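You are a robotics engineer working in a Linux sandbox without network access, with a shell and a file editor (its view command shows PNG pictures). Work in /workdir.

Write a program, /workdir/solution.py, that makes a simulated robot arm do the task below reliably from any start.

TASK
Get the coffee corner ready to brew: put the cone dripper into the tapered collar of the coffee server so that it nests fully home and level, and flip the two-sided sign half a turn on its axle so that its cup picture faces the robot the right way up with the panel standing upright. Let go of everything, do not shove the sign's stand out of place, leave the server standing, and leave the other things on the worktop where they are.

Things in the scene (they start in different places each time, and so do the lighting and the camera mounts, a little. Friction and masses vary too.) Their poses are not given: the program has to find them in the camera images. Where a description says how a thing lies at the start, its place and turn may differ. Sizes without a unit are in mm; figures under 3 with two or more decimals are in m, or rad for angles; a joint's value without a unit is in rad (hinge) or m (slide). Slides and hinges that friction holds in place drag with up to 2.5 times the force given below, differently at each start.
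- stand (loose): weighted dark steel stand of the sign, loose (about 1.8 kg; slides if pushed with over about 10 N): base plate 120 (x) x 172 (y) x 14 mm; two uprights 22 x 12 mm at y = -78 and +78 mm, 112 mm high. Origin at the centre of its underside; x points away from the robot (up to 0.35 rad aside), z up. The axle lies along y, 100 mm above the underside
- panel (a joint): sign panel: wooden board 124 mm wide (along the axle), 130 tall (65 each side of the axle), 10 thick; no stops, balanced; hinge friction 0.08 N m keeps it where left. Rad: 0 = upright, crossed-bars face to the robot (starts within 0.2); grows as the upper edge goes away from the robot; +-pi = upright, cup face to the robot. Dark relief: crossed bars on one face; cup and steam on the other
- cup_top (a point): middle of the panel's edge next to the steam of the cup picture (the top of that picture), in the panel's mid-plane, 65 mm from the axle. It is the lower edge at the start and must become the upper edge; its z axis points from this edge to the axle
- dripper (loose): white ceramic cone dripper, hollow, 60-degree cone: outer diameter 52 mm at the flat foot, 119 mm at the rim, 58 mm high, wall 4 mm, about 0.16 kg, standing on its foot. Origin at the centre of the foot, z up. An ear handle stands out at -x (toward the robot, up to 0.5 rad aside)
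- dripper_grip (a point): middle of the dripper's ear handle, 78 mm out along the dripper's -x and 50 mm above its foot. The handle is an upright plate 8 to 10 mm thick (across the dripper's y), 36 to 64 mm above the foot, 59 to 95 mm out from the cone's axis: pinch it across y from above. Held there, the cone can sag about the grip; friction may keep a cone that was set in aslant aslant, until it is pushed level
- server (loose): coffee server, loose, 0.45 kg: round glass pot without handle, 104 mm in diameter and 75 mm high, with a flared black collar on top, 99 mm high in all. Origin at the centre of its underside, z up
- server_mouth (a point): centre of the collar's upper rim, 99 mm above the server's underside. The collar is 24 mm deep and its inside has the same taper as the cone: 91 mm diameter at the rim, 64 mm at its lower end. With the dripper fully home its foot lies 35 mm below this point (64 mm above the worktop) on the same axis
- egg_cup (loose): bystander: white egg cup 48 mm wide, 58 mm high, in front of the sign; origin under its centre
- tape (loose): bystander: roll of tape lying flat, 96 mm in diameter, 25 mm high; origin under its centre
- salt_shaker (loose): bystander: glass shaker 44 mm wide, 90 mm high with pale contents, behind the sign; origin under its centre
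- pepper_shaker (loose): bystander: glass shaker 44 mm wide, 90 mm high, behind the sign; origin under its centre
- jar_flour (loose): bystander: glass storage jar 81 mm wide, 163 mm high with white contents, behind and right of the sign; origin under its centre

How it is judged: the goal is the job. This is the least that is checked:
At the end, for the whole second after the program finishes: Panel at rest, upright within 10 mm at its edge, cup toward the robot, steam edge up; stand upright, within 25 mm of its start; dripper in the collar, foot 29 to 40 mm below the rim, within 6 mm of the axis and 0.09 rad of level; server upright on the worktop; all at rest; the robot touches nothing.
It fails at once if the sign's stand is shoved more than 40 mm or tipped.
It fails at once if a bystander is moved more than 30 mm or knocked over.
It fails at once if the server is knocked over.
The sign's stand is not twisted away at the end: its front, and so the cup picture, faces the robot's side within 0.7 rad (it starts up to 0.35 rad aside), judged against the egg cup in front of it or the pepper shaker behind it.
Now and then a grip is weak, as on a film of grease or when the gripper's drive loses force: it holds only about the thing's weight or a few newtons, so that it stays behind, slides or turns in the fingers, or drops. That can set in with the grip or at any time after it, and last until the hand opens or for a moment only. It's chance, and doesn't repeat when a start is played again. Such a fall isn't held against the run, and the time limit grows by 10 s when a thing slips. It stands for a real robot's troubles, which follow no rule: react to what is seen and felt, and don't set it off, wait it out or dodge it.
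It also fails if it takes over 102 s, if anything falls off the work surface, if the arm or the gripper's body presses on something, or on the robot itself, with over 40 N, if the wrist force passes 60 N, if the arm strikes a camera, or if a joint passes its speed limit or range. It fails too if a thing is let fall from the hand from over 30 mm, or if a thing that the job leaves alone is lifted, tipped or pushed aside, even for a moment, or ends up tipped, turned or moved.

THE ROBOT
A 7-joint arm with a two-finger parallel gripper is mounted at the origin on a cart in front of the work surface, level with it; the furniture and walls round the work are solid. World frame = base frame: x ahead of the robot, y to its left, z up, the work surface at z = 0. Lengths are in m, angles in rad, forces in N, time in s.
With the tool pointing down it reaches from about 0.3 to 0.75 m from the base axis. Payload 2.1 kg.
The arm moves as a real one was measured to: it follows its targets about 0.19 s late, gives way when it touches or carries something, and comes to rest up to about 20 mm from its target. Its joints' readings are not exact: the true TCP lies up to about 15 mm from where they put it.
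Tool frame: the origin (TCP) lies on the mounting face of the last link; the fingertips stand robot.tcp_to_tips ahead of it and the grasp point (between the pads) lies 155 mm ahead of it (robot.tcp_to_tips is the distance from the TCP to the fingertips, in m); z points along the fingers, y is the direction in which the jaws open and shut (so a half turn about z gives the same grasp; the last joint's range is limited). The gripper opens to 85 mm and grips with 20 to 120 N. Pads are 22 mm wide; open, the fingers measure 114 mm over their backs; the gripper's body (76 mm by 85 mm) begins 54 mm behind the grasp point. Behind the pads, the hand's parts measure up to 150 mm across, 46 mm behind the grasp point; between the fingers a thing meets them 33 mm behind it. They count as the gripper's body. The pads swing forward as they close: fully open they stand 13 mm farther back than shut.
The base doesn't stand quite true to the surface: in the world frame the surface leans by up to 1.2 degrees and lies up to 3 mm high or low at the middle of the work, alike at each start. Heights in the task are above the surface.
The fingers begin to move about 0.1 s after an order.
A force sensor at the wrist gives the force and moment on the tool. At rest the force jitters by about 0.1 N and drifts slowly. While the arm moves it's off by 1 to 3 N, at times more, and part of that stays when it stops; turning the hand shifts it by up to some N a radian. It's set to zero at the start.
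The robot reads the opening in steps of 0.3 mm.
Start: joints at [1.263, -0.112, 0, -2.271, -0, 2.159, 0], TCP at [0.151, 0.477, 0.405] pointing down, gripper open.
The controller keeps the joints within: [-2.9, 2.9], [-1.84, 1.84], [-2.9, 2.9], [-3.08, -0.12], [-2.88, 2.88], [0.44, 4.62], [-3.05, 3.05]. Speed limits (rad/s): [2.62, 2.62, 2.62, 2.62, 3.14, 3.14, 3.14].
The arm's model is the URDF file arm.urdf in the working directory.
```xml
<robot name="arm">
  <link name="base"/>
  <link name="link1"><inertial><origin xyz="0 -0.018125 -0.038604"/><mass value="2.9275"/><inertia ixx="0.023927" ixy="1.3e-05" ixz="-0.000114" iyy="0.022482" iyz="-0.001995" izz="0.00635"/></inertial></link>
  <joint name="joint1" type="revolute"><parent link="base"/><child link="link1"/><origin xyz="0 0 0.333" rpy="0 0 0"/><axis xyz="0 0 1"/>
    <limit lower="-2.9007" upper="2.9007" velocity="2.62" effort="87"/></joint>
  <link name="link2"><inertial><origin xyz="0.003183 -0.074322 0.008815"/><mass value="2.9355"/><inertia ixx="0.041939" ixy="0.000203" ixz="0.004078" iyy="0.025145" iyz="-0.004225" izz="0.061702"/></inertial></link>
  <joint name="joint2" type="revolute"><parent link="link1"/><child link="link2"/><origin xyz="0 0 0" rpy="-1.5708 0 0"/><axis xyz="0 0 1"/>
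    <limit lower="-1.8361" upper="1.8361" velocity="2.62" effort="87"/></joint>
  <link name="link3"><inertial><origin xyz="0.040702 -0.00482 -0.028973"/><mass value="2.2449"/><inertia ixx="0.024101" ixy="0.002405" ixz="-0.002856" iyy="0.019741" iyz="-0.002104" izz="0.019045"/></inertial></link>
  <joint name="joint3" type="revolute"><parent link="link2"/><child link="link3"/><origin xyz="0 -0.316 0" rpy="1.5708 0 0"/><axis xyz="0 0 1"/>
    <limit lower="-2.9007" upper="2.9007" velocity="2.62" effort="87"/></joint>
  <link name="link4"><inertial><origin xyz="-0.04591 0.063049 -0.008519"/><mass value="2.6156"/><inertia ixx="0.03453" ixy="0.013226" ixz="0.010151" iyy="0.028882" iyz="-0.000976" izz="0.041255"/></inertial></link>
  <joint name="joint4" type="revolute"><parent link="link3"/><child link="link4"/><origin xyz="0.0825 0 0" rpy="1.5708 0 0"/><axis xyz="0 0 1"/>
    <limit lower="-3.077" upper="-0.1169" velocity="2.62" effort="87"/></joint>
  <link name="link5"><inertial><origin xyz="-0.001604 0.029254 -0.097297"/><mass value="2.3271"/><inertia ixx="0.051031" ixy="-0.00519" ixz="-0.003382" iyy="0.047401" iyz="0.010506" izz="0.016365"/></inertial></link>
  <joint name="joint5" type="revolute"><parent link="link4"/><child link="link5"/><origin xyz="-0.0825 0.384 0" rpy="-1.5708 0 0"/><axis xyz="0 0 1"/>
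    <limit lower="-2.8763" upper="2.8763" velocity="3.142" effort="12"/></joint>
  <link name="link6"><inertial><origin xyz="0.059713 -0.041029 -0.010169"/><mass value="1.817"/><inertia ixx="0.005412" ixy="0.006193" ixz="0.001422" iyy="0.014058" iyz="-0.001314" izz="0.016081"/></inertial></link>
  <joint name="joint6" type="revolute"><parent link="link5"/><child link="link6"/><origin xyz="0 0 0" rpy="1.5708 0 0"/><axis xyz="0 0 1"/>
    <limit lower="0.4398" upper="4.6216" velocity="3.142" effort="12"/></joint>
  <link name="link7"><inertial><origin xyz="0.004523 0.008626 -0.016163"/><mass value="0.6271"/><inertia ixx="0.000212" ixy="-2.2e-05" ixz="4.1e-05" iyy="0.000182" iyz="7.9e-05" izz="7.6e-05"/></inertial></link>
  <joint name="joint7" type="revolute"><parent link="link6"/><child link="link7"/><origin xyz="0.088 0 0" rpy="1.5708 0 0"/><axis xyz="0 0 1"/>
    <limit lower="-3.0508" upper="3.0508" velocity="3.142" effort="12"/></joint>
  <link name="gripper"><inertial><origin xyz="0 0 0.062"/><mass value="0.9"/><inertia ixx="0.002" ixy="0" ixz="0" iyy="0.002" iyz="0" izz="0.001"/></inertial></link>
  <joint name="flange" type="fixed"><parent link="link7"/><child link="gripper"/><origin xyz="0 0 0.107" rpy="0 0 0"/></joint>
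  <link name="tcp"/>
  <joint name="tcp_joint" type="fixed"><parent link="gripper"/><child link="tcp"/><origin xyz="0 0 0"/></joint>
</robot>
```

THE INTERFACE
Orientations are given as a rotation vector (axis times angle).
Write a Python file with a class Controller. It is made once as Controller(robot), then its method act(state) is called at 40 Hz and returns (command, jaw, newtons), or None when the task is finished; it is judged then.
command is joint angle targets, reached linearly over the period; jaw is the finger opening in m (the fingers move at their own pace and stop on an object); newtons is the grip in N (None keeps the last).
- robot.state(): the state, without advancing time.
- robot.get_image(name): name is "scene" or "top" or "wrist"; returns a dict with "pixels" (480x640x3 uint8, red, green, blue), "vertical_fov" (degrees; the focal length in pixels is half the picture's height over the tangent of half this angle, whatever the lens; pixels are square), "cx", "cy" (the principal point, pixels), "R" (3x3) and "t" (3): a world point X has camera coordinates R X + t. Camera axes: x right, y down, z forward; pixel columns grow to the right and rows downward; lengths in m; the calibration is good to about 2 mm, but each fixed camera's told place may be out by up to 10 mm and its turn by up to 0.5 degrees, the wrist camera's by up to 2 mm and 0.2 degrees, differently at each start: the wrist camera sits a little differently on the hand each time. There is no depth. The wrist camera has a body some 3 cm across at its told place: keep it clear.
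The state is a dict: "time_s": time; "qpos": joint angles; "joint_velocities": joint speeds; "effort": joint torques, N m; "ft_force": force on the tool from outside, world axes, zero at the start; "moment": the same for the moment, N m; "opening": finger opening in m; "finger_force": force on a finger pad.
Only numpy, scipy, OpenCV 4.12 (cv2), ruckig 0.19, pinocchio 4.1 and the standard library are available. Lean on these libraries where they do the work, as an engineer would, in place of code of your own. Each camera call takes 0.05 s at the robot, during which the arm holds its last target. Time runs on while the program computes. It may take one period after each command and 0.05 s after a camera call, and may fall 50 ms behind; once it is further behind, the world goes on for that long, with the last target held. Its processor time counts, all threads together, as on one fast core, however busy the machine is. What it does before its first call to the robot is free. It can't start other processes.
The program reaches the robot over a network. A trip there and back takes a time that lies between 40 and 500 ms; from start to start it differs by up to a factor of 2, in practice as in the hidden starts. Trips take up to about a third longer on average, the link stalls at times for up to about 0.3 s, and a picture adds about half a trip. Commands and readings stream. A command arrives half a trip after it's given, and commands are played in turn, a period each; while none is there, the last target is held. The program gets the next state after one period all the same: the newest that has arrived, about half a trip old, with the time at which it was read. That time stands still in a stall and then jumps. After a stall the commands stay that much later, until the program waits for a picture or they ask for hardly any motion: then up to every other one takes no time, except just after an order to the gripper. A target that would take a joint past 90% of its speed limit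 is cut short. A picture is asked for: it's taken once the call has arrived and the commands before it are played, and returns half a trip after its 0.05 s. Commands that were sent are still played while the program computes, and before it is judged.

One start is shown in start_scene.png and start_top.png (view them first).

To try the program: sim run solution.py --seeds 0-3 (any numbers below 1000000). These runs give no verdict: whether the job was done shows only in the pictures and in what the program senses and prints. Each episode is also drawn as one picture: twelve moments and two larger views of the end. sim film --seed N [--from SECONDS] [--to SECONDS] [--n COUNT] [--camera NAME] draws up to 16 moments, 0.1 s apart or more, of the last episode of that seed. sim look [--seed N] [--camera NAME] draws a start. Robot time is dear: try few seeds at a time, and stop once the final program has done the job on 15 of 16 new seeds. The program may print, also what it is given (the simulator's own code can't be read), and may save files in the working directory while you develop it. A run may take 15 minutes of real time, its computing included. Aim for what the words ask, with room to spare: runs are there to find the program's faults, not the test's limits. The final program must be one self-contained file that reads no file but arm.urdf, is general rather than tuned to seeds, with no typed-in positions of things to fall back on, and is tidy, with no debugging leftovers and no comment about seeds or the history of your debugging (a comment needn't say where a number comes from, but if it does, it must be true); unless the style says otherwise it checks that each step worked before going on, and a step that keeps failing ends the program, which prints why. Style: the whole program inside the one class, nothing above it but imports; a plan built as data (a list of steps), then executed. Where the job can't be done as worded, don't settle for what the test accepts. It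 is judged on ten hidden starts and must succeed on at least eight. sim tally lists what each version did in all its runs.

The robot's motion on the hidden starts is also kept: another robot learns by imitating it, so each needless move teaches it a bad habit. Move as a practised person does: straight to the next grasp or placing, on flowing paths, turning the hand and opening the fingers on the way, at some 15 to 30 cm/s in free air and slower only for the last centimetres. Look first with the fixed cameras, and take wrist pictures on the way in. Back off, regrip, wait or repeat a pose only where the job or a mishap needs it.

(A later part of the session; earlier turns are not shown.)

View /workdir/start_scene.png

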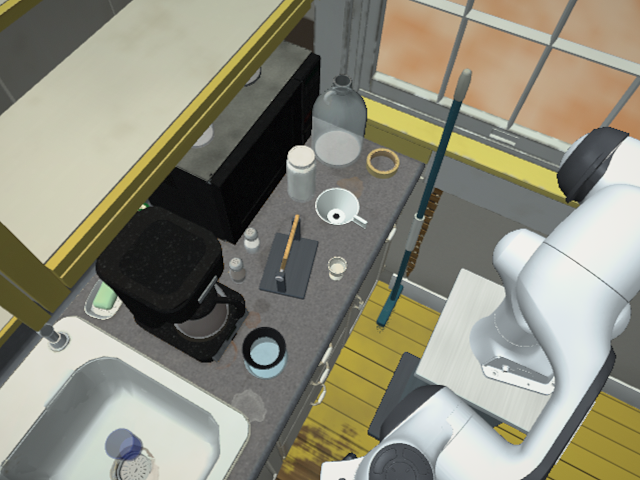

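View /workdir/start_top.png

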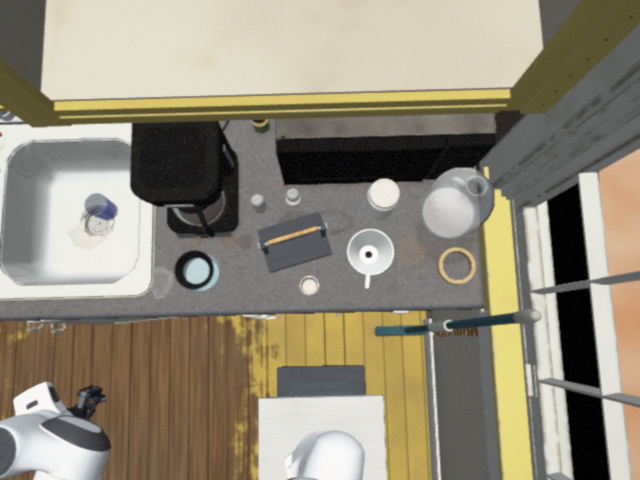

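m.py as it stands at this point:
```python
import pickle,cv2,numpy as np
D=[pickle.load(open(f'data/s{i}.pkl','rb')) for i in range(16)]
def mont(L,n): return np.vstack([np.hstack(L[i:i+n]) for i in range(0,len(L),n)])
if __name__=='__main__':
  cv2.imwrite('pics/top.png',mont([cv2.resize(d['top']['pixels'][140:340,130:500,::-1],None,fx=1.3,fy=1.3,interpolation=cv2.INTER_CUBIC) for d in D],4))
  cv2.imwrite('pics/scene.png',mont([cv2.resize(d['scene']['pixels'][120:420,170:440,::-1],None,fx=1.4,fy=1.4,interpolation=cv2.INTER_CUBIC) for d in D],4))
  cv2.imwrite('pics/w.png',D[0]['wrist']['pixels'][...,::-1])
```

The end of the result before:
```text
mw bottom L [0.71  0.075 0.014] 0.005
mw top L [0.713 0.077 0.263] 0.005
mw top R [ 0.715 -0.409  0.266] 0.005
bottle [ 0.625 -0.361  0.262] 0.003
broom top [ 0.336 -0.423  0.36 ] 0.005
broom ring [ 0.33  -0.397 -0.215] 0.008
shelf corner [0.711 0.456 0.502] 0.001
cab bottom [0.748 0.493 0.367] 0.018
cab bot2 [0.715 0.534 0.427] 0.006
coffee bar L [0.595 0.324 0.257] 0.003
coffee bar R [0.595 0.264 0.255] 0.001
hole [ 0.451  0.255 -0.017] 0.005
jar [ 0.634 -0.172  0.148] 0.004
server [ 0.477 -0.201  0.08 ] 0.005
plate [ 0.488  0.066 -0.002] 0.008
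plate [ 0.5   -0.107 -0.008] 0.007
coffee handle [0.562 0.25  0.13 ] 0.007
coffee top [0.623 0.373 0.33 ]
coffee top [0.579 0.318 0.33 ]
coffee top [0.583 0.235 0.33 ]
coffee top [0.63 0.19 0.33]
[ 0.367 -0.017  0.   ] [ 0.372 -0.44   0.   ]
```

```bash
cd /workdir; cat > coarse.py <<'E'
from m import *
import time
np.set_printoptions(precision=3,suppress=True,linewidth=200)
def proj(c,X):
    f=240/np.tan(np.radians(c['vertical_fov'])/2)
    P=X@c['R'].T+c['t']; return P[...,:2]/P[...,2:]*f+[c['cx'],c['cy']]
S=.002
xs=np.arange(.28,.76,S);ys=np.arange(-.46,.46,S)
def plan(c,z):
    X=np.stack([*np.meshgrid(xs,ys,indexing='ij'),np.full((len(xs),len(ys)),z)],-1)
    uv=proj(c,X).astype(np.float32)
    return cv2.remap(c['pixels'],uv,None,cv2.INTER_LINEAR).astype(np.float32)
def ring(g,r0,r1):
    n=int(r1/S)+1;r=np.hypot(*np.mgrid[-n:n+1,-n:n+1])*S
    k=((r>=r0)&(r<=r1)).astype(np.float32);return cv2.filter2D(g,-1,k/k.sum())
def circ(g,R):
    gx=cv2.Sobel(g,-1,0,1)/8;gy=cv2.Sobel(g,-1,1,0)/8;m=np.hypot(gx,gy)+.04
    n=int(R/S)+3;a,b=np.mgrid[-n:n+1,-n:n+1]*S;r=np.hypot(a,b)+1e-9
    w=np.exp(-.5*((r-R)/.0015)**2);w/=w.sum()
    return cv2.filter2D(gx/m,-1,w*a/r)+cv2.filter2D(gy/m,-1,w*b/r)
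def peak(s):
    i,j=np.unravel_index(s.argmax(),s.shape);v=s[i,j];s=s.copy();s[max(i-15,0):i+15,max(0,j-15):j+15]=-9
    return np.array([xs[i],ys[j],v,s.max()])
if __name__=='__main__':
  for k,d in enumerate(D):
    o=[]
    for n in('top','scene'):
        g=np.log(plan(d[n],.058).mean(2)+20);o.append(peak(-circ(g,.0595)))
    for n in('top','scene'):
        g=np.log(plan(d[n],.099).mean(2)+20);o.append(peak(circ(g,.048)))
    for n in('top','scene'):
        p=plan(d[n],.165);w=np.clip(np.minimum(p[...,0]-p[...,1],p[...,1]-p[...,2]),0,None)
        best=None
        a,b=np.mgrid[-40:41,-40:41]*S
        for yaw in np.arange(-.5,.51,.04):
            u=a*np.cos(yaw)+b*np.sin(yaw);v=-a*np.sin(yaw)+b*np.cos(yaw)
            k1=(abs(u)<.005)&(abs(v)<.062);k2=(abs(u)<.013)&(abs(v)<.07)&~k1
            r=peak(cv2.filter2D(w,-1,k1/k1.sum()-k2/k2.sum()))
            if best is None or r[2]>best[2]:best=np.r_[r,yaw]
        o.append(best)
    print(k,*o)
E
python3 coarse.py
```

```text
0 [0.48  0.212 0.674 0.343] [0.464 0.214 0.715 0.35 ] [ 0.47  -0.228  0.874  0.423] [ 0.454 -0.222  0.767  0.322] [ 0.58   0.02  27.309 18.66  -0.34 ] [ 0.564  0.022 25.634 17.759 -0.34 ]
1 [ 0.5   -0.152  0.71   0.397] [ 0.512 -0.156  0.718  0.371] [0.47  0.308 0.864 0.415] [0.48  0.304 0.887 0.38 ] [ 0.524  0.072 26.865 18.669  0.3  ] [ 0.536  0.068 31.025 25.801  0.3  ]
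2 [ 0.506 -0.124  0.684  0.373] [ 0.492 -0.106  0.722  0.344] [0.482 0.302 0.859 0.429] [0.468 0.314 0.883 0.348] [ 0.616  0.068 27.234 19.15  -0.3  ] [ 0.6    0.084 27.166 18.537 -0.3  ]
3 [0.446 0.252 0.654 0.381] [0.448 0.262 0.695 0.352] [ 0.472 -0.198  0.858  0.425] [ 0.474 -0.186  0.809  0.373] [ 0.534 -0.016 24.922 17.712  0.06 ] [ 0.538 -0.006 23.718 18.412  0.06 ]
4 [0.466 0.296 0.757 0.391] [0.464 0.294 0.728 0.386] [ 0.506 -0.134  0.846  0.438] [ 0.508 -0.14   0.765  0.365] [ 0.602  0.062 30.024 21.019 -0.3  ] [ 0.606  0.062 27.729 20.112 -0.3  ]
5 [0.45  0.252 0.758 0.381] [0.45  0.252 0.76  0.388] [ 0.45  -0.212  0.836  0.428] [ 0.456 -0.214  0.802  0.337] [ 0.58   0.006 27.978 19.97  -0.14 ] [ 0.584  0.006 26.118 18.849 -0.14 ]
6 [ 0.538 -0.208  0.705  0.361] [ 0.552 -0.2    0.712  0.32 ] [0.462 0.184 0.815 0.383] [0.474 0.192 0.853 0.378] [ 0.454 -0.03  27.398 19.433 -0.1  ] [ 0.466 -0.022 28.592 20.427 -0.1  ]
7 [ 0.458 -0.17   0.741  0.372] [ 0.448 -0.162  0.751  0.385] [0.442 0.314 0.839 0.461] [0.438 0.322 0.84  0.368] [ 0.612  0.052 32.953 24.415 -0.18 ] [ 0.602  0.056 30.223 21.767 -0.18 ]
8 [0.446 0.212 0.73  0.373] [0.452 0.212 0.743 0.362] [ 0.498 -0.214  0.858  0.444] [ 0.504 -0.214  0.713  0.349] [ 0.556 -0.018 27.542 18.891  0.22 ] [ 0.564 -0.02  27.524 19.885  0.22 ]
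9 [ 0.498 -0.196  0.734  0.356] [ 0.486 -0.188  0.76   0.371] [0.492 0.318 0.854 0.433] [0.478 0.322 0.874 0.344] [ 0.476  0.054 30.596 22.51   0.18 ] [ 0.46   0.064 32.996 24.231  0.18 ]
10 [0.436 0.32  0.692 0.386] [0.438 0.328 0.723 0.362] [ 0.474 -0.208  0.841  0.35 ] [ 0.472 -0.2    0.741  0.34 ] [ 0.594  0.042 27.734 19.815 -0.26 ] [ 0.596  0.05  26.616 18.934 -0.26 ]
11 [0.46  0.344 0.712 0.367] [0.464 0.346 0.731 0.33 ] [ 0.484 -0.134  0.86   0.419] [ 0.49  -0.132  0.819  0.339] [ 0.482  0.088 34.582 25.15  -0.34 ] [ 0.486  0.09  30.057 20.628 -0.34 ]
12 [ 0.484 -0.232  0.738  0.383] [ 0.486 -0.242  0.72   0.378] [0.468 0.24  0.85  0.417] [0.466 0.232 0.877 0.38 ] [ 0.502  0.024 31.698 23.034 -0.22 ] [ 0.502  0.02  27.374 19.51  -0.22 ]
13 [0.496 0.338 0.708 0.363] [0.48  0.332 0.744 0.354] [ 0.506 -0.242  0.821  0.367] [ 0.488 -0.244  0.797  0.347] [ 0.474 -0.028 32.262 23.587 -0.18 ] [ 0.458 -0.032 32.558 23.11  -0.18 ]
14 [ 0.462 -0.2    0.68   0.363] [ 0.464 -0.194  0.736  0.354] [0.432 0.298 0.856 0.426] [0.434 0.302 0.84  0.302] [ 0.542 -0.026 25.268 17.48   0.26 ] [ 0.542 -0.02  23.416 16.441  0.26 ]
15 [0.434 0.24  0.74  0.358] [0.426 0.24  0.759 0.389] [ 0.44  -0.166  0.795  0.352] [ 0.43  -0.16   0.819  0.354] [ 0.574  0.014 24.345 17.879 -0.3  ] [ 0.564  0.018 23.271 15.959 -0.34 ]
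```

```bash
cd /workdir; cat > exp1.py <<'E'
import numpy as np, cv2, pickle, pinocchio as pin
from scipy.spatial.transform import Rotation as Rot
class Controller:
    def __init__(s, robot):
        s.r=robot; s.M=pin.buildModelFromUrdf('arm.urdf'); s.D=s.M.createData(); s.f=s.M.getFrameId('tcp'); s.g=None; s.log=[]; s.pics=[]; s.jaw=.085
    def act(s, st):
        s.st=st
        if s.g is None: s.q=st['qpos'].copy(); s.g=s.run()
        try: next(s.g)
        except StopIteration:
            pickle.dump((s.log,s.pics),open('data/e1.pkl','wb')); return None
        s.log.append((st,s.q.copy(),s.jaw)); return s.q,s.jaw,60
    def ik(s,p,q):
        R=Rot.from_euler('ZYX',[p[3],-p[4],np.pi]).as_matrix(); x=p[:3]-R[:,2]*.1734
        for i in range(3):
            J=pin.computeFrameJacobian(s.M,s.D,q,s.f,pin.LOCAL_WORLD_ALIGNED); T=s.D.oMf[s.f]
            e=np.r_[x-T.translation,pin.log3(R@T.rotation.T)]; P=np.linalg.pinv(J); n=np.zeros(7); n[2]=-.1*q[2]
            q=q+P@(e-J@n)+n
        return q
    def go(s,p,T,w=0):
        p=np.array(p);n=int(T*40);a=s.p
        for i in range(1,n+1):
            u=i/n;u=u**3*(10-15*u+6*u*u); s.q=s.ik(a+(p-a)*u,s.q); yield
        s.p=p
        for i in range(int(w*40)): yield
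    def pic(s,n='wrist'):
        s.pics.append((n,s.r.get_image(n),s.r.state(),len(s.log)))
    def run(s):
        s.p=np.array([.1517,.4771,.4017-.1734,1.263,0])
        s.pic('top');s.pic('scene')
        yield from s.go([.47,.21,.22,0,.1],2.5,1.); s.pic()
        yield from s.go([.53,.03,.22,-.34,.3],1.5,0); s.pic()
        yield from s.go(s.p,1); s.pic()
        s.jaw=0
        yield from s.go([.60,.01,.21,-.34,.3],1.,1); s.pic();s.pic('scene')
        yield from s.go([.50,.045,.21,-.34,.4],3.,1); s.pic()
        s.jaw=.04
        yield from s.go([.38,-.21,.23,-.2,0.1],1.5,1); s.pic()
        yield from s.go([.44,-.22,.16,-.2,0.1],1.,1); s.pic()
        yield from s.go([.44,-.22,.23,-.2,0.1],1.,1)
        yield from s.go([.44,.22,.22,-.2,0.1],2.,1); s.pic()
        yield from s.go([.42,.22,.13,-.2,0.1],1.,1); s.pic()
        yield from s.go([.395,.225,.10,-.2,0.1],1.,1); s.pic()
        for d in ([.005,0,0],[0,.005,0],[0,0,.005],[-.005,0,0],[0,-.005,0],[0,0,-.005],[0,.03,0],[0,-.03,0],[.03,0,0],[-.03,0,0]):
            yield from s.go(s.p+np.r_[d,0,0],.5 if max(np.abs(d))<.01 else 1.5,.8)
E
sim run exp1.py --seeds 0; cat > a1.py <<'E'
from m import *
import sys
log,pics=pickle.load(open('data/e1.pkl','rb'))
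L=[p[1]['pixels'][...,::-1] for p in pics[1:]]
cv2.imwrite('pics/w.png',mont(L,3))
try:
    import matplotlib; print('mpl')
except Exception as e: print(e)
E
python3 a1.py
```

View /workdir/pics/w.png

```text
seed 0: ran (51.09 s)
  peaks (forces smoothed over 0.04 s; joint_speed as a share of its limit): {'wrist_N': 1.59, 'joint_speed': 0.46}
seed 0 drawn, picture: /workdir/pics/film_17_0.png
1 run
No module named 'matplotlib'
```

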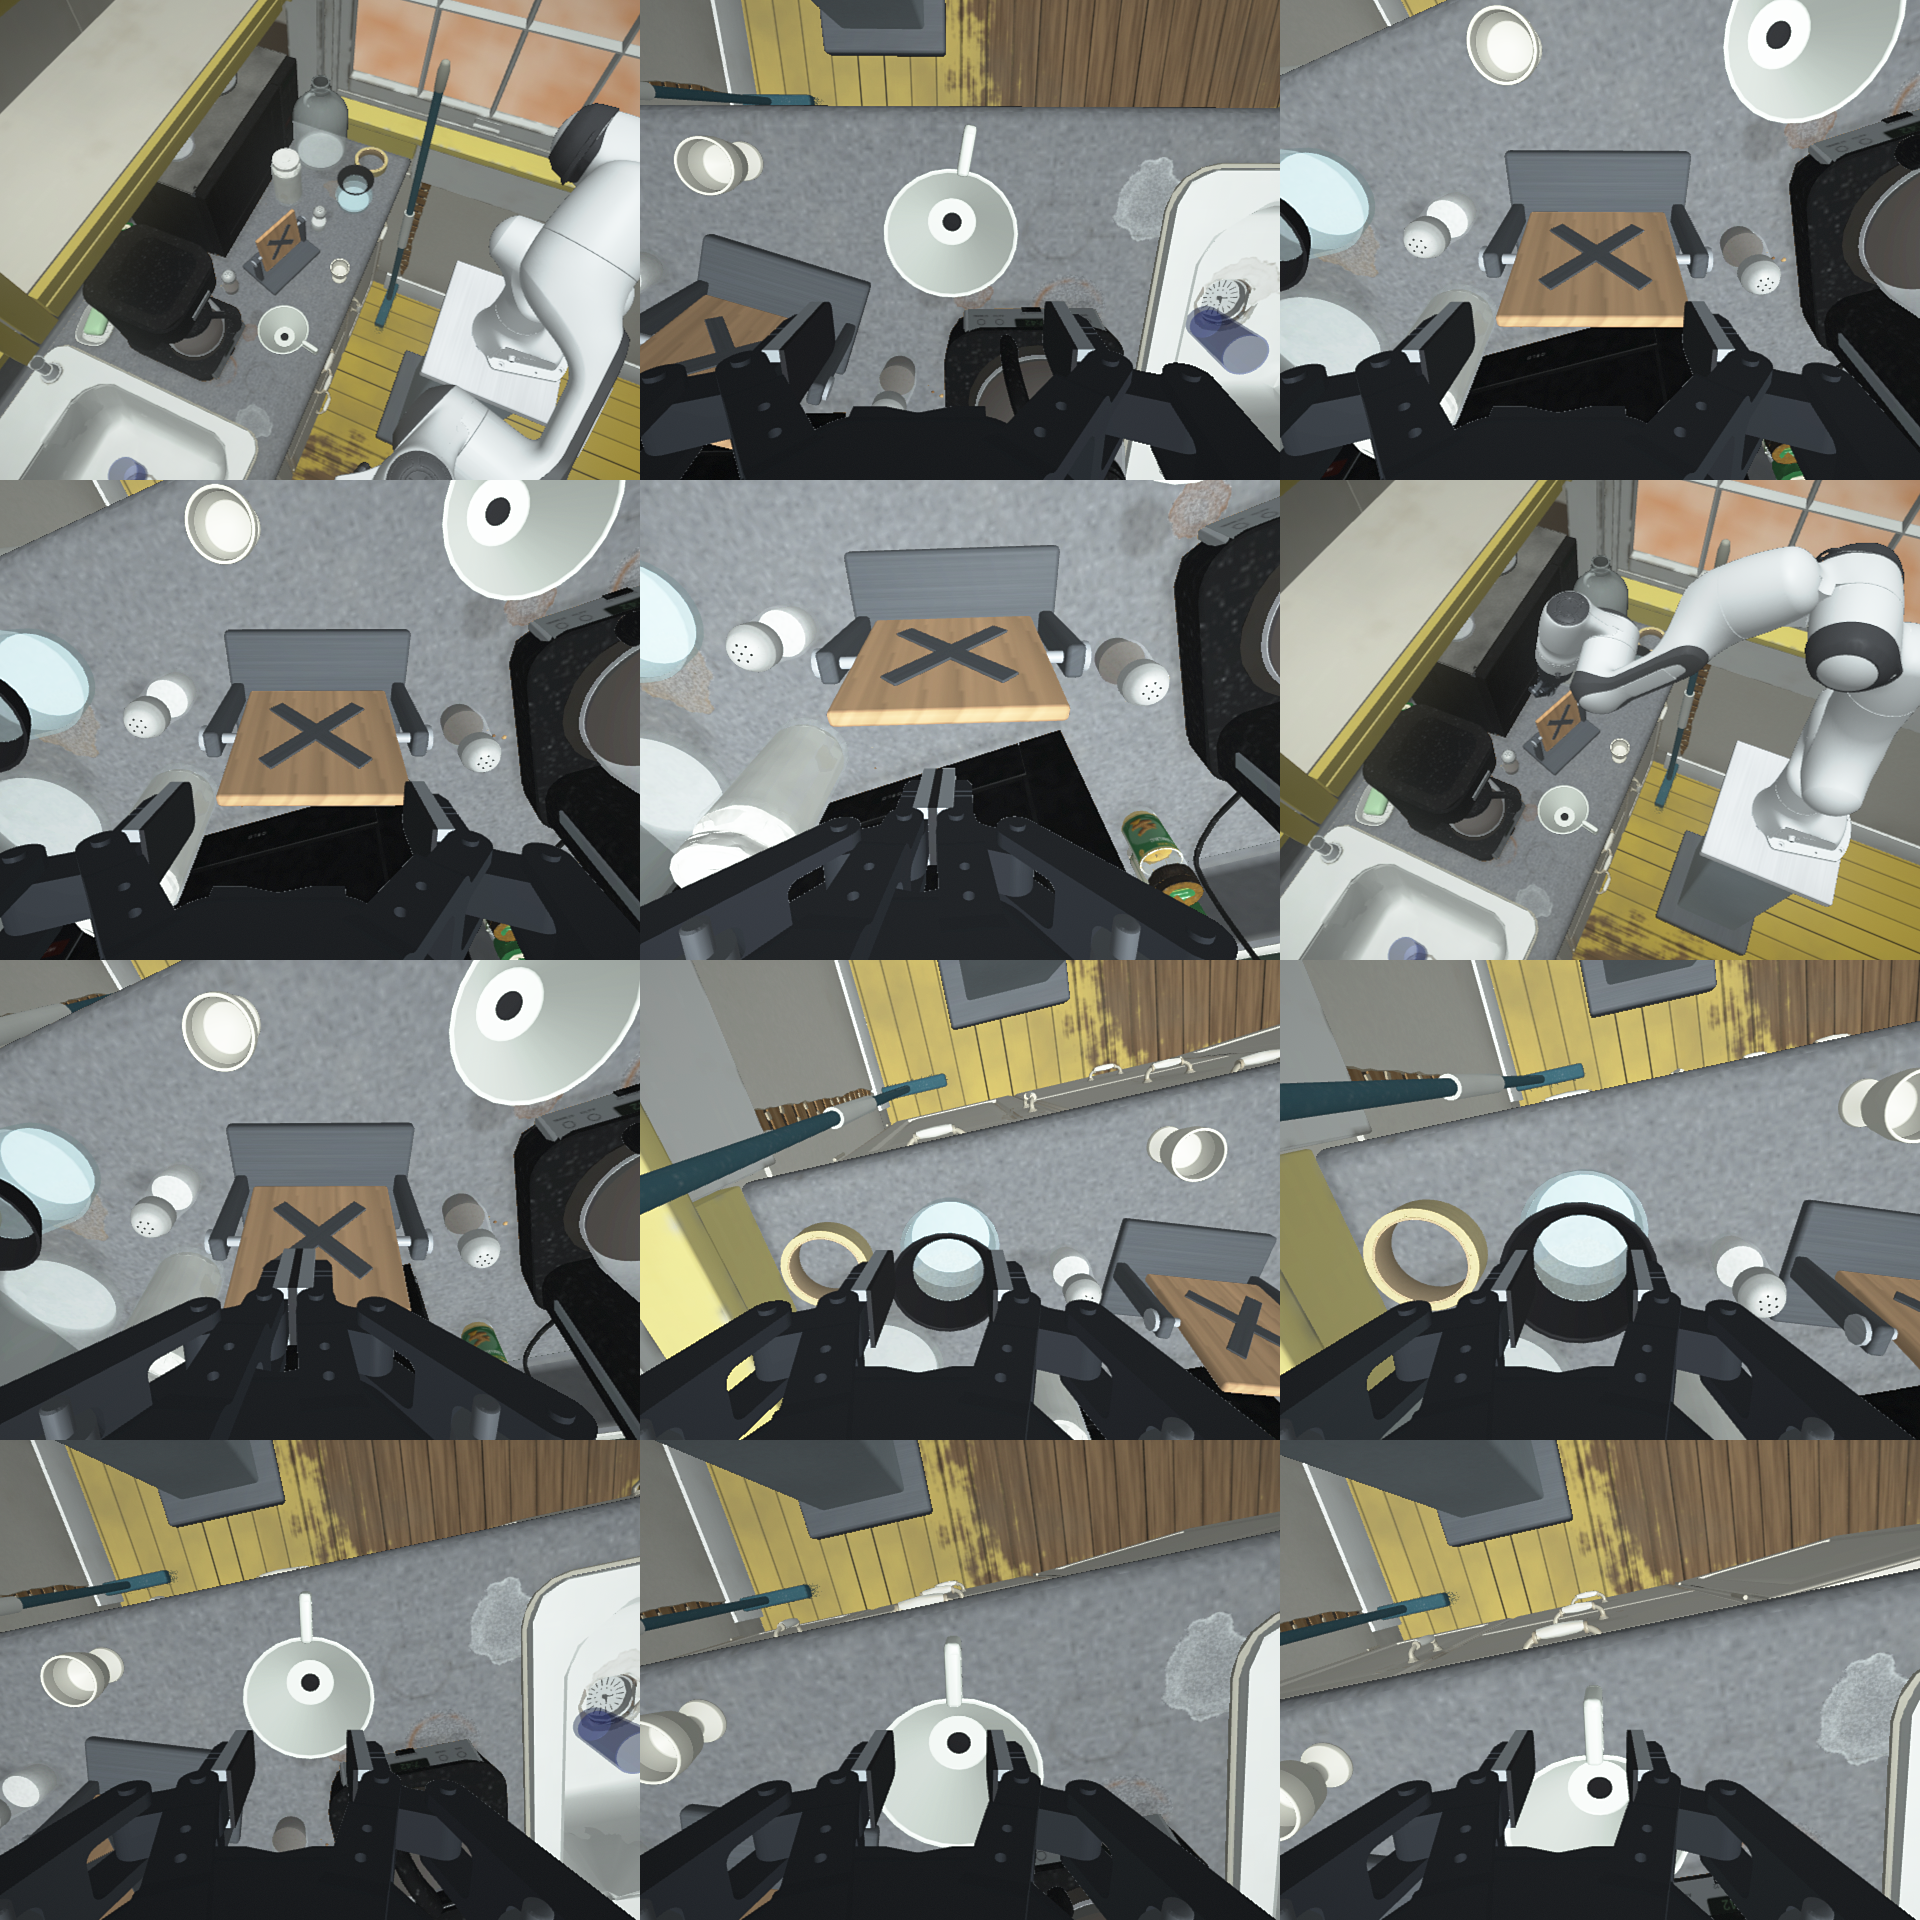

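```bash
cd /workdir; cat > pl.py <<'E'
import numpy as np,cv2,pinocchio as pin
np.set_printoptions(precision=4,suppress=True,linewidth=200)
M=pin.buildModelFromUrdf('arm.urdf');dat=M.createData();F=M.getFrameId('tcp')
def fk(q):
    pin.framesForwardKinematics(M,dat,q);return dat.oMf[F].copy()
def tip(q): return fk(q).act(np.array([0,0,.1734]))
def plot(rows,fn,W=1800,H=190):
    out=[];C=[(0,0,220),(0,150,0),(220,0,0),(0,0,0),(200,0,200),(0,160,200),(160,160,0)]
    for name,t,Y in rows:
        Y=np.array(Y).reshape(len(t),-1);im=np.full((H,W,3),255,np.uint8);lo,hi=Y.min(),Y.max()+1e-9
        X=lambda a:(a-t[0])/(t[-1]-t[0])*(W-1); Z=lambda y:H-5-(y-lo)/(hi-lo)*(H-10)
        for s in range(int(t[0])+1,int(t[-1])+1):
            cv2.line(im,(int(X(s)),0),(int(X(s)),H),(225,)*3);cv2.putText(im,str(s),(int(X(s)),H-3),0,.35,(90,)*3)
        cv2.line(im,(0,int(Z(0))),(W,int(Z(0))),(150,)*3);im[-1]=0
        for j in range(Y.shape[1]): cv2.polylines(im,[np.c_[X(t),Z(Y[:,j])].astype(np.int32)],0,C[j],1,cv2.LINE_AA)
        cv2.putText(im,f'{name} [{lo:.4g},{hi:.4g}]',(5,15),0,.55,(0,0,0));out.append(im)
    cv2.imwrite(fn,np.vstack(out))
E
cat > a2.py <<'E'
from pl import *;import pickle
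log,pics=pickle.load(open('data/e1.pkl','rb'))
t=np.array([l[0]['time_s'] for l in log]);q=np.array([l[0]['qpos'] for l in log]);c=np.array([l[1] for l in log]);k=np.arange(len(t))/40
for n,w,st,i in pics:
    if n=='wrist':
        T=fk(st['qpos']);print(i,t[i-1],st['time_s'],t[i:i+3],T.actInv(-w['R'].T@w['t']),pin.log3(T.rotation.T@w['R'].T))
for L in range(8,22):print(L,np.std(q[L:]-c[:-L],0))
L=16
e=np.vstack([np.zeros((L,7)),q[L:]-c[:-L]]);v=np.gradient(c,axis=0)*40
plot([(f'j{j+1}',k,np.c_[np.clip(q[:,j]-c[:,j],-.04,.04),np.clip(v[:,j]*.2,-.04,.04)]) for j in range(7)]+[('tip',k,np.clip([tip(a)-tip(b) for a,b in zip(q,c)],-.02,.02)),('F',k,[l[0]['ft_force'] for l in log]),('t',k,t-k)],'pics/p.png')
E
python3 a2.py
```

View /workdir/pics/p.png

```text
140 4.3333 4.8667 [4.3917 4.8917 4.9667] [-0.0682 -0.0121  0.0311] [-0.2124  0.2118 -1.5594]
200 6.375 6.9583 [6.4    6.9667 6.9917] [-0.069  -0.0129  0.0307] [-0.2092  0.2111 -1.5663]
240 7.9583 8.475 [7.9833 8.475  8.5   ] [-0.0682 -0.0121  0.0311] [-0.2124  0.2119 -1.5595]
320 10.4667 10.975 [10.4917 11.5083 11.5333] [-0.0682 -0.0121  0.0311] [-0.2124  0.2118 -1.5594]
480 15.4167 16.025 [15.475 16.05  16.075] [-0.0682 -0.0121  0.0311] [-0.2124  0.2119 -1.5594]
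580 18.5 19.0833 [18.525  19.1083 19.1333] [-0.0682 -0.0121  0.0311] [-0.2123  0.2118 -1.5594]
660 21.0583 21.5833 [21.0833 21.6083 21.6333] [-0.0682 -0.0121  0.0311] [-0.2124  0.2119 -1.5594]
860 26.5583 27.2417 [26.5833 27.2667 27.3   ] [-0.0682 -0.0121  0.0311] [-0.2124  0.2117 -1.5594]
940 29.2333 29.7917 [29.2583 29.8167 29.8417] [-0.0682 -0.0121  0.0311] [-0.2124  0.2119 -1.5595]
1020 31.775 32.45 [31.8   32.475 32.5  ] [-0.0682 -0.0121  0.0311] [-0.2124  0.2118 -1.5594]
8 [0.0847 0.05   0.0219 0.046  0.0342 0.045  0.1038]
9 [0.0805 0.0483 0.0213 0.0444 0.0326 0.043  0.0988]
10 [0.0762 0.0466 0.0206 0.0429 0.0311 0.0411 0.0938]
11 [0.0719 0.0448 0.0199 0.0413 0.0295 0.0391 0.0887]
12 [0.0676 0.043  0.0191 0.0396 0.0279 0.0371 0.0836]
13 [0.0632 0.0412 0.0184 0.038  0.0264 0.0351 0.0785]
14 [0.0589 0.0393 0.0176 0.0363 0.0248 0.0331 0.0734]
15 [0.0546 0.0374 0.0169 0.0346 0.0233 0.0311 0.0683]
16 [0.0503 0.0355 0.0161 0.0329 0.0217 0.0291 0.0631]
17 [0.0461 0.0336 0.0154 0.0312 0.0203 0.0272 0.058 ]
18 [0.0419 0.0317 0.0146 0.0295 0.0188 0.0253 0.053 ]
19 [0.0377 0.0297 0.0139 0.0279 0.0174 0.0235 0.048 ]
20 [0.0338 0.0278 0.0132 0.0262 0.0161 0.0218 0.0431]
21 [0.03   0.0259 0.0125 0.0246 0.0149 0.0203 0.0384]
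```

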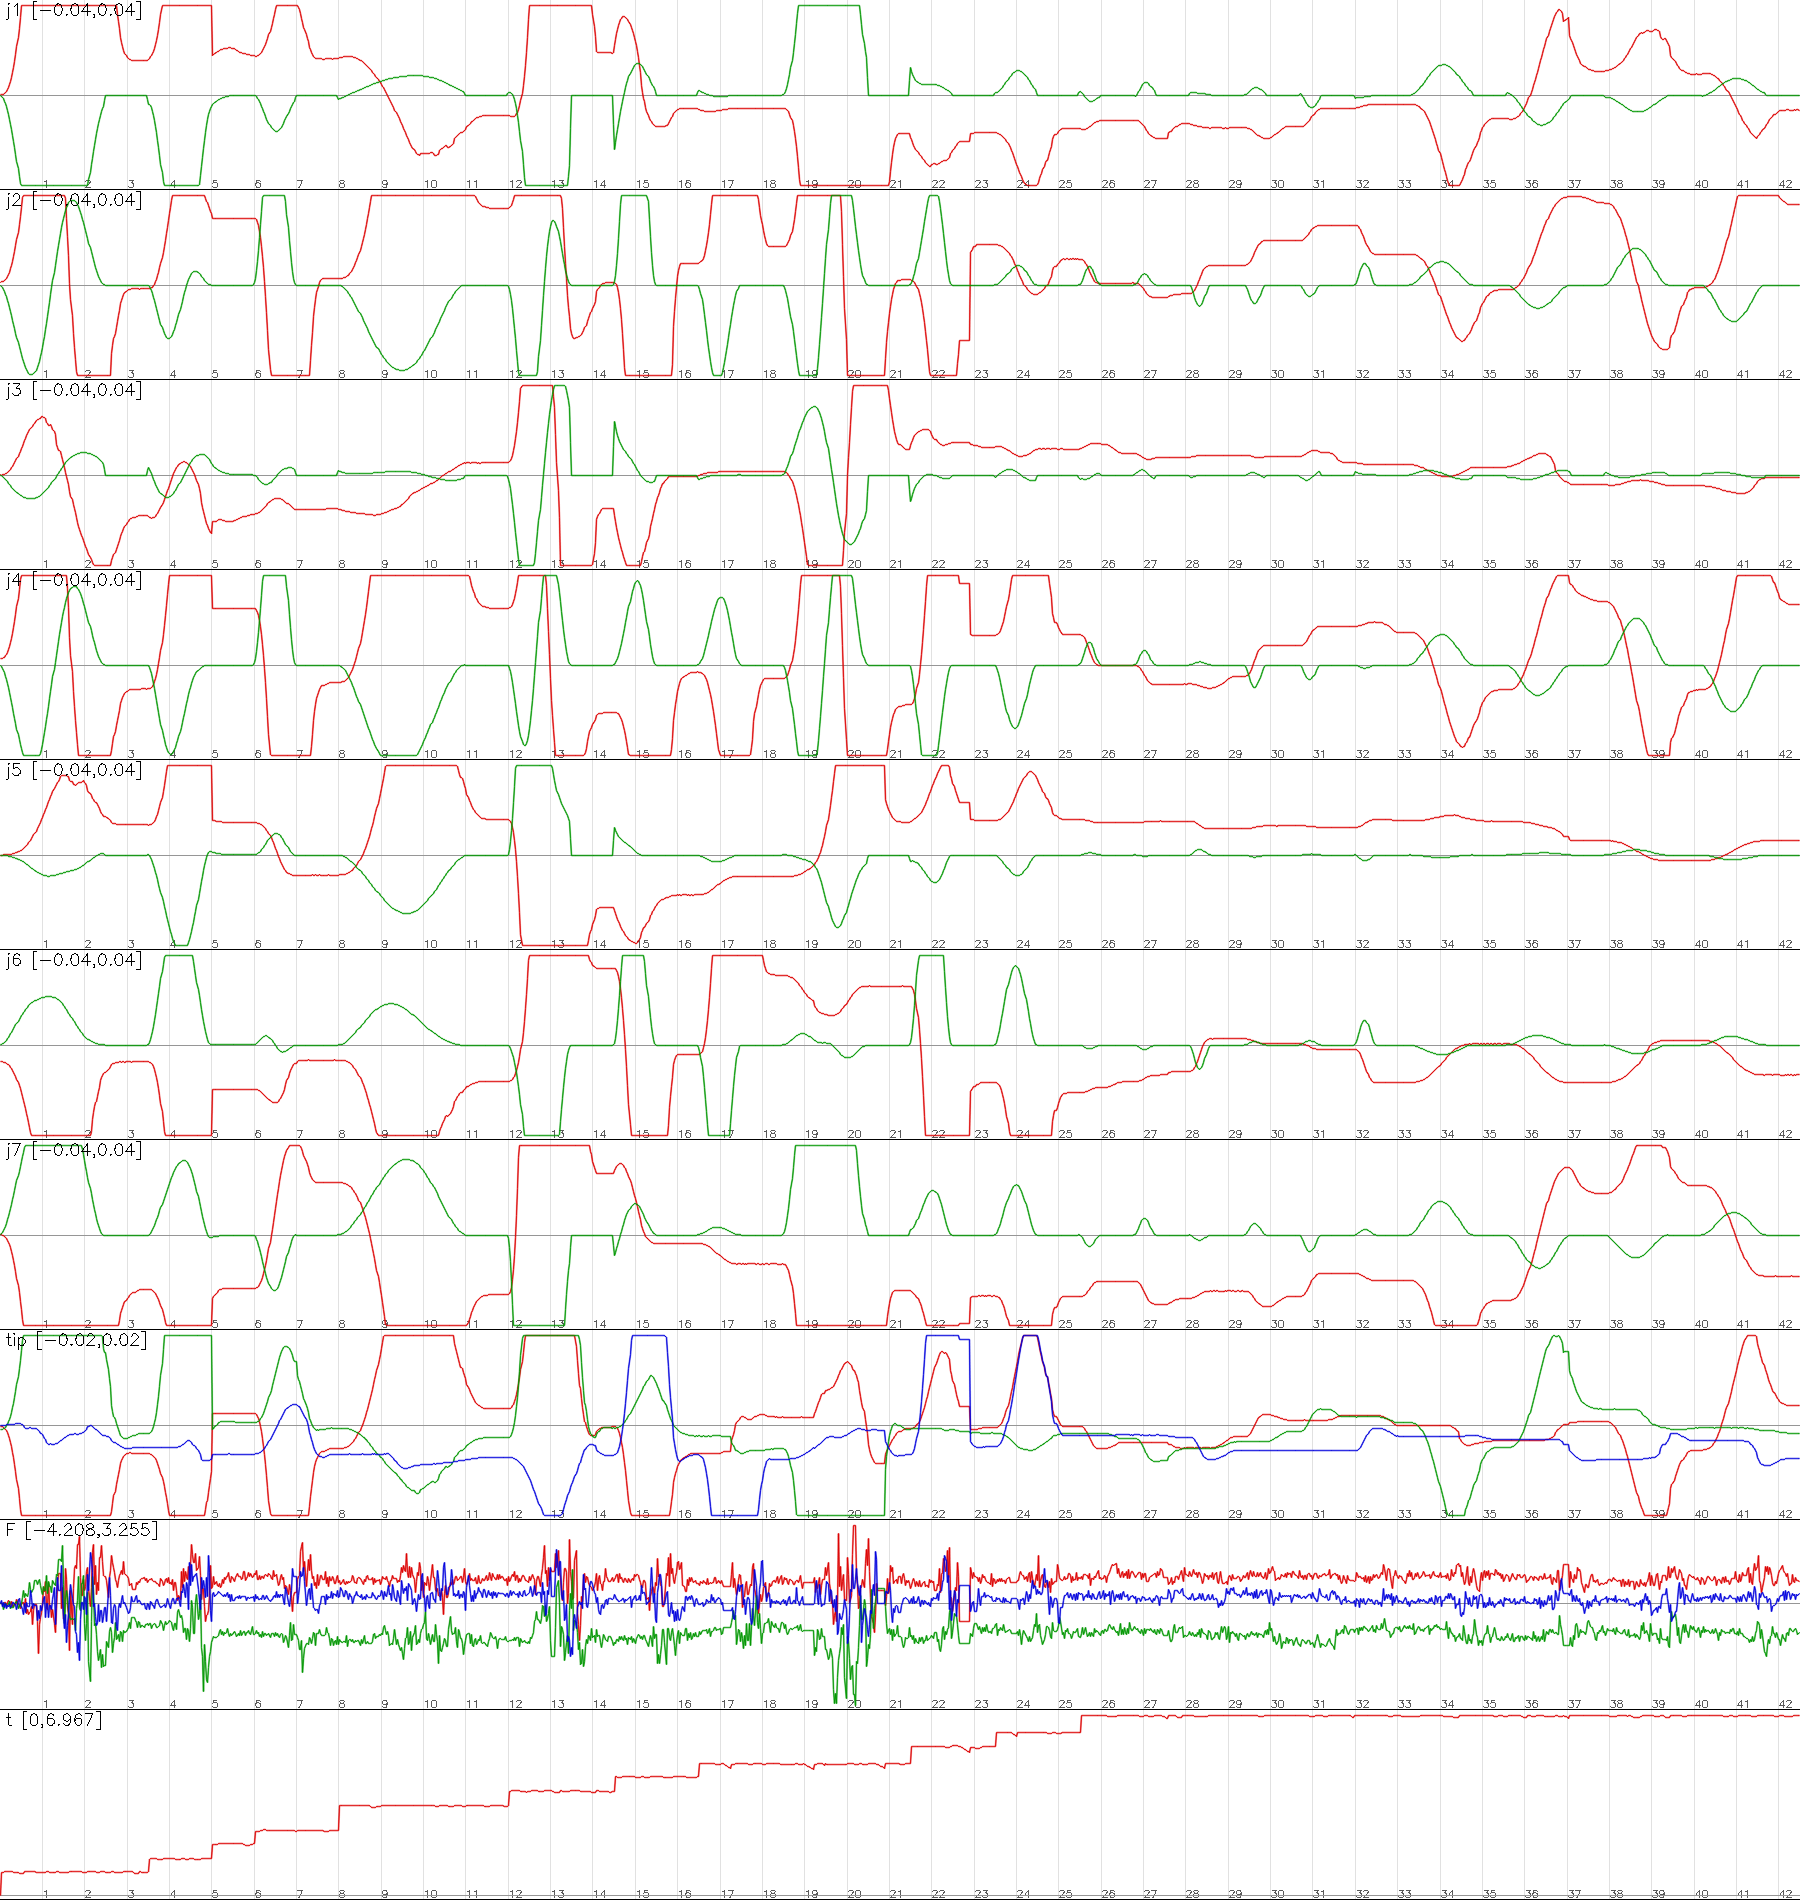

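```bash
cd /workdir; cat > a3.py <<'E'
from pl import *;import pickle
log,pics=pickle.load(open('data/e1.pkl','rb'))
t=np.array([l[0]['time_s'] for l in log]);q=np.array([l[0]['qpos'] for l in log]);c=np.array([l[1] for l in log]);k=np.arange(len(t))/40
ef=np.array([l[0]['effort'] for l in log]);v=np.array([l[0]['joint_velocities'] for l in log])
g=np.array([pin.computeGeneralizedGravity(M,dat,a).copy() for a in q])
I=[i for i in range(30,len(t)) if np.abs(c[i-28]-c[i]).max()<1e-6 and np.abs(v[i]).max()<.012]
A=[];b=[]
Js=[pin.computeFrameJacobian(M,dat,a,F,pin.LOCAL_WORLD_ALIGNED).copy() for a in q]
for i in I:
    e=c[i]-q[i];J=Js[i]
    A.append(np.c_[np.diag(e),J[:3].T@J[:3]@e,J[3:].T@J[3:]@e,np.eye(7),J[2]]);b.append(ef[i]-g[i])
A=np.vstack(A);b=np.hstack(b);x=np.linalg.lstsq(A,b,rcond=None)[0];print(len(I),x,(A@x-b).reshape(-1,7).std(0),b.reshape(-1,7).std(0))
K=lambda J:np.diag([40,30,50,25,35,25,10])+J.T@np.diag([750]*3+[15]*3)@J
for i in I:
    if i+1 not in I: print(i,K(Js[i])@(c[i]-q[i]),(ef-g)[i-3:i+1].mean(0).round(2),np.sign((q[i]-q[i-20]).round(3)))
plot([(f'j{j+1}',k,np.c_[np.clip(ef-g,-2,2)[:,j],np.clip(v[:,j]*10,-1,1)]) for j in range(7)],'pics/p.png')
E
python3 a3.py
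```

View /workdir/pics/p.png

```text
150 [ 43.3111  29.5394  43.7473  25.5875  35.7331  25.8633  10.3952 391.447   14.0201   0.2759  -0.0057   0.2799  -0.4594  -0.0227  -0.0876   0.0037   0.4441] [0.1474 0.122  0.1629 0.0511 0.0193 0.0214 0.0161] [0.7028 0.6282 0.394  0.8106 0.5073 0.5577 0.336 ]
139 [-0.447  -1.7786  1.0949  2.8443 -0.4623  1.0501  0.4422] [-0.24 -1.25  1.31  1.54 -0.48  0.7   0.44] [-1.  1.  1.  1.  0.  0.  1.]
319 [-0.6673 -2.6277  0.7149  2.906   0.1952  1.0367 -0.4318] [-0.25 -1.83  1.13  1.46  0.16  0.71 -0.43] [0. 1. 1. 1. 0. 0. 0.]
479 [ 1.3349 -3.5948  0.6669  0.0467 -0.5318  0.9921  0.4284] [ 1.05 -2.83  0.42 -0.39 -0.54  0.86  0.45] [0. 0. 0. 0. 0. 0. 0.]
579 [-1.0512 -1.8963  0.3996  3.0899  0.8419 -0.3659 -0.3798] [-0.82 -1.33  0.55  1.54  0.85 -0.74 -0.38] [-1.  1.  1.  1.  1. -1. -1.]
659 [ 1.2055 -2.785   0.975   2.6647  0.8466  0.9198  0.1983] [ 0.68 -2.04  0.43  1.2   0.83  0.57  0.19] [1. 1. 0. 1. 0. 1. 0.]
739 [ 0.891  -3.2779  0.5675  2.1619  0.6027 -0.5143  0.3469] [ 0.54 -2.31  0.16  0.87  0.57 -0.77  0.34] [ 0. -1.  0.  1.  0. -1.  0.]
859 [ 1.3142 -2.2404  0.0829  2.9862 -0.4716 -0.1033  0.3979] [ 1.32 -1.39  0.14  1.55 -0.5  -0.47  0.39] [ 1.  1. -1.  1. -1.  0.  1.]
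939 [ 1.3296 -2.4068  0.049   0.7307 -0.5011  0.8978  0.4299] [ 1.33 -1.78  0.06  0.1  -0.51  0.76  0.43] [ 0.  1. -1.  0.  0.  1.  0.]
1019 [ 1.1795 -1.2508  0.0114 -0.0908 -0.5057  0.8222  0.4308] [ 1.23 -1.05  0.04 -0.36 -0.52  0.77  0.44] [ 1.  1.  0. -1. -1.  1.  1.]
1071 [ 0.8614 -1.0257 -0.0738  1.3135 -0.493   0.9515  0.2999] [ 1.03 -0.77  0.09  0.53 -0.52  0.77  0.3 ] [ 0.  0. -1.  0.  0.  1.  0.]
1123 [ 1.3014 -1.1719  0.4018  2.3385 -0.4861  1.0604  0.4341] [ 1.25 -0.76  0.36  1.17 -0.51  0.75  0.44] [1. 1. 0. 0. 0. 1. 1.]
1175 [ 1.3704 -2.3961  0.345   2.4516 -0.3667  0.6839  0.3987] [ 1.33 -1.55  0.32  1.14 -0.4   0.37  0.4 ] [0. 0. 0. 1. 0. 0. 0.]
1227 [ 1.3364 -2.5375  0.3717  0.9071 -0.4077  0.4099  0.4396] [ 1.29 -1.77  0.33  0.15 -0.43  0.24  0.44] [1. 0. 0. 0. 0. 0. 1.]
1279 [ 0.3162 -2.6406 -0.2095 -0.034  -0.4053  0.2563  0.2712] [ 0.64 -1.95  0.12 -0.45 -0.45  0.19  0.28] [ 0.  0. -1.  0.  0.  0.  0.]
1331 [ 0.2079 -1.2757 -0.1825 -0.3434 -0.4989  0.5866  0.3154] [ 0.52 -1.06  0.15 -0.54 -0.53  0.57  0.32] [ 0.  0.  0. -1. -1.  0.  0.]
1423 [ 1.4328 -1.334   0.8479  2.4182 -0.5079  0.6824  0.438 ] [ 1.31 -0.8   0.73  1.2  -0.53  0.38  0.44] [1. 1. 0. 1. 0. 0. 1.]
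1515 [-0.9266 -3.6431 -0.3015 -0.1893 -0.4421  0.7634 -0.4422] [-0.15 -2.66  0.47 -0.58 -0.5   0.72 -0.44] [-1. -1.  0. -1.  0.  0. -1.]
1607 [-0.9426 -1.4453 -0.34    2.4501 -0.0534  0.568  -0.4384] [-0.14 -0.86  0.46  1.18 -0.12  0.28 -0.43] [-1.  1.  0.  1.  0.  0. -1.]
1699 [ 1.564  -3.5379  1.3597 -0.2104 -0.2493  0.7289  0.2654] [ 1.31 -2.6   1.1  -0.59 -0.26  0.66  0.27] [ 1. -1.  0. -1.  0.  0.  0.]
```

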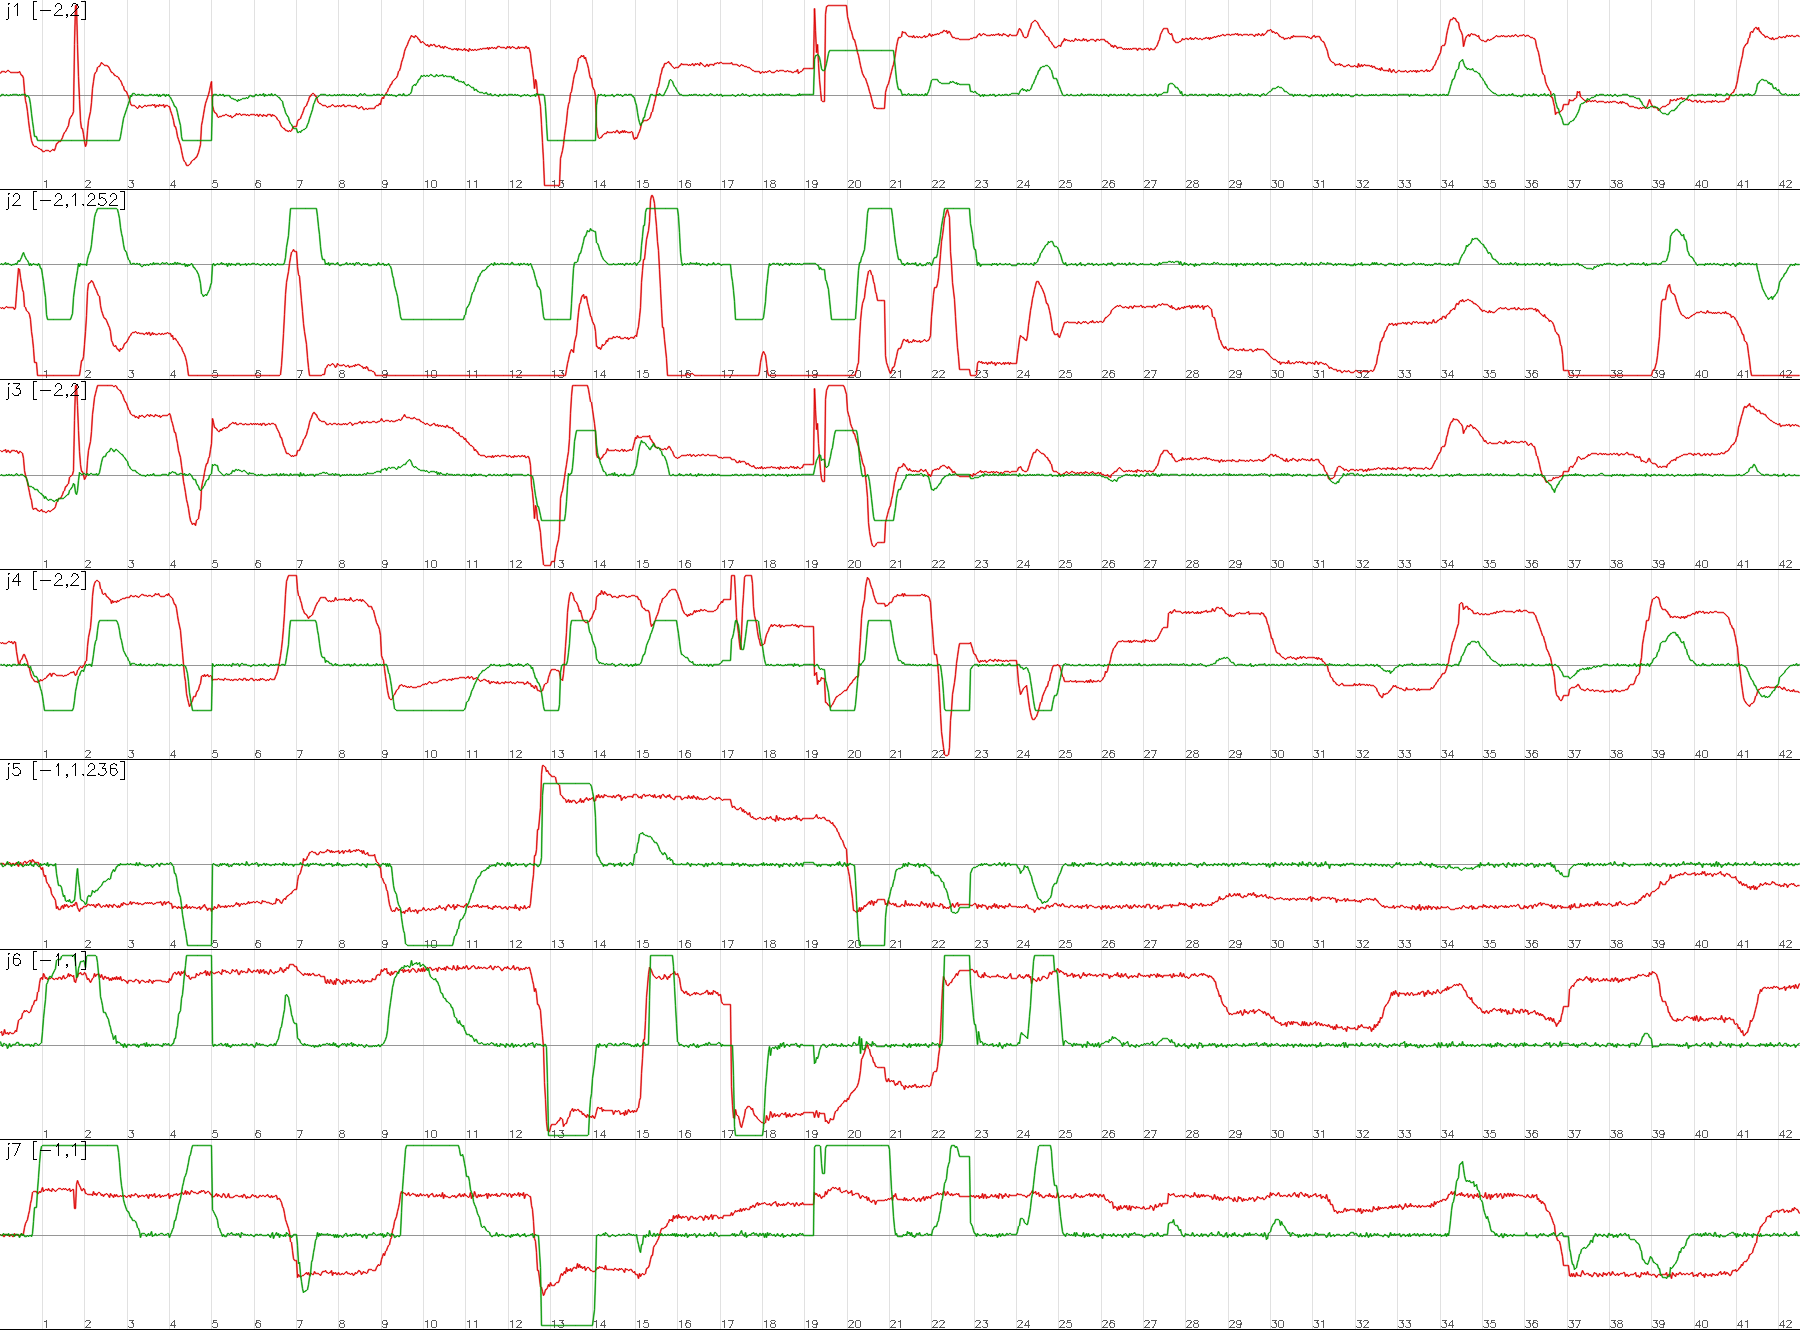

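```bash
cd /workdir; cat >> a3.py <<'E'
print('----')
K=lambda J:np.diag([40,30,50,25,35,25,10])+J.T@np.diag([400]*3+[15]*3)@J
off=np.array([(ef-g)[i]-K(Js[i])@(c[i]-q[i]) for i in I]);print(off.mean(0),off.std(0))
from scipy.ndimage import gaussian_filter1d as G
vs=G(v,2,axis=0);a=np.gradient(vs,axis=0)*40
r=ef-g-off.mean(0)
for j in range(7):
    o=[]
    for s in(1,-1):
        m=(s*vs[:,j]>.015)&(np.abs(a).max(1)<.35)&(np.abs(vs).max(1)<.3)
        o+= [np.median(r[m,j]),r[m,j].std(),m.sum()]
    print(j,np.array(o),'bias',(o[0]+o[3])/2,'fr',(o[0]-o[3])/2)
print(K(Js[0])@(np.array([1.263, -0.112, 0, -2.271, -0, 2.159, 0])-q[0]))
E
python3 a3.py | sed -n '/----/,$p'
```

```text
----
[ 0.2853 -0.173   0.2839 -0.3077 -0.0284 -0.0588  0.003 ] [0.1533 0.1265 0.1736 0.0546 0.0192 0.0227 0.0167]
0 [  0.953    0.284  152.      -0.5037   0.2058  77.    ] bias 0.22467242686229905 fr 0.7283474847389578
1 [ -0.5809   0.3196  68.      -2.714    0.3172 101.    ] bias -1.647435616871979 fr 1.0665493717643901
2 [ 0.9628  0.5367 31.     -0.3143  0.1212 28.    ] bias 0.32425304991394954 fr 0.6385631018330423
3 [  1.4537   0.2235  76.      -0.1645   0.1748 136.    ] bias 0.6446073116760305 fr 0.8091405987507132
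4 [ 0.8626  0.      1.     -0.506   0.0252 81.    ] bias 0.17833466977575235 fr 0.6843018990237164
5 [ 0.8971  0.0391 77.     -0.656   0.083   5.    ] bias 0.12054916380792857 fr 0.7765191863740026
6 [  0.4359   0.0171 145.      -0.4435   0.0165  54.    ] bias -0.0037962503943555215 fr 0.43971135588870625
[ 0.0092 -0.9483  0.0104  0.5623  0.0007  0.163  -0.0019]
```

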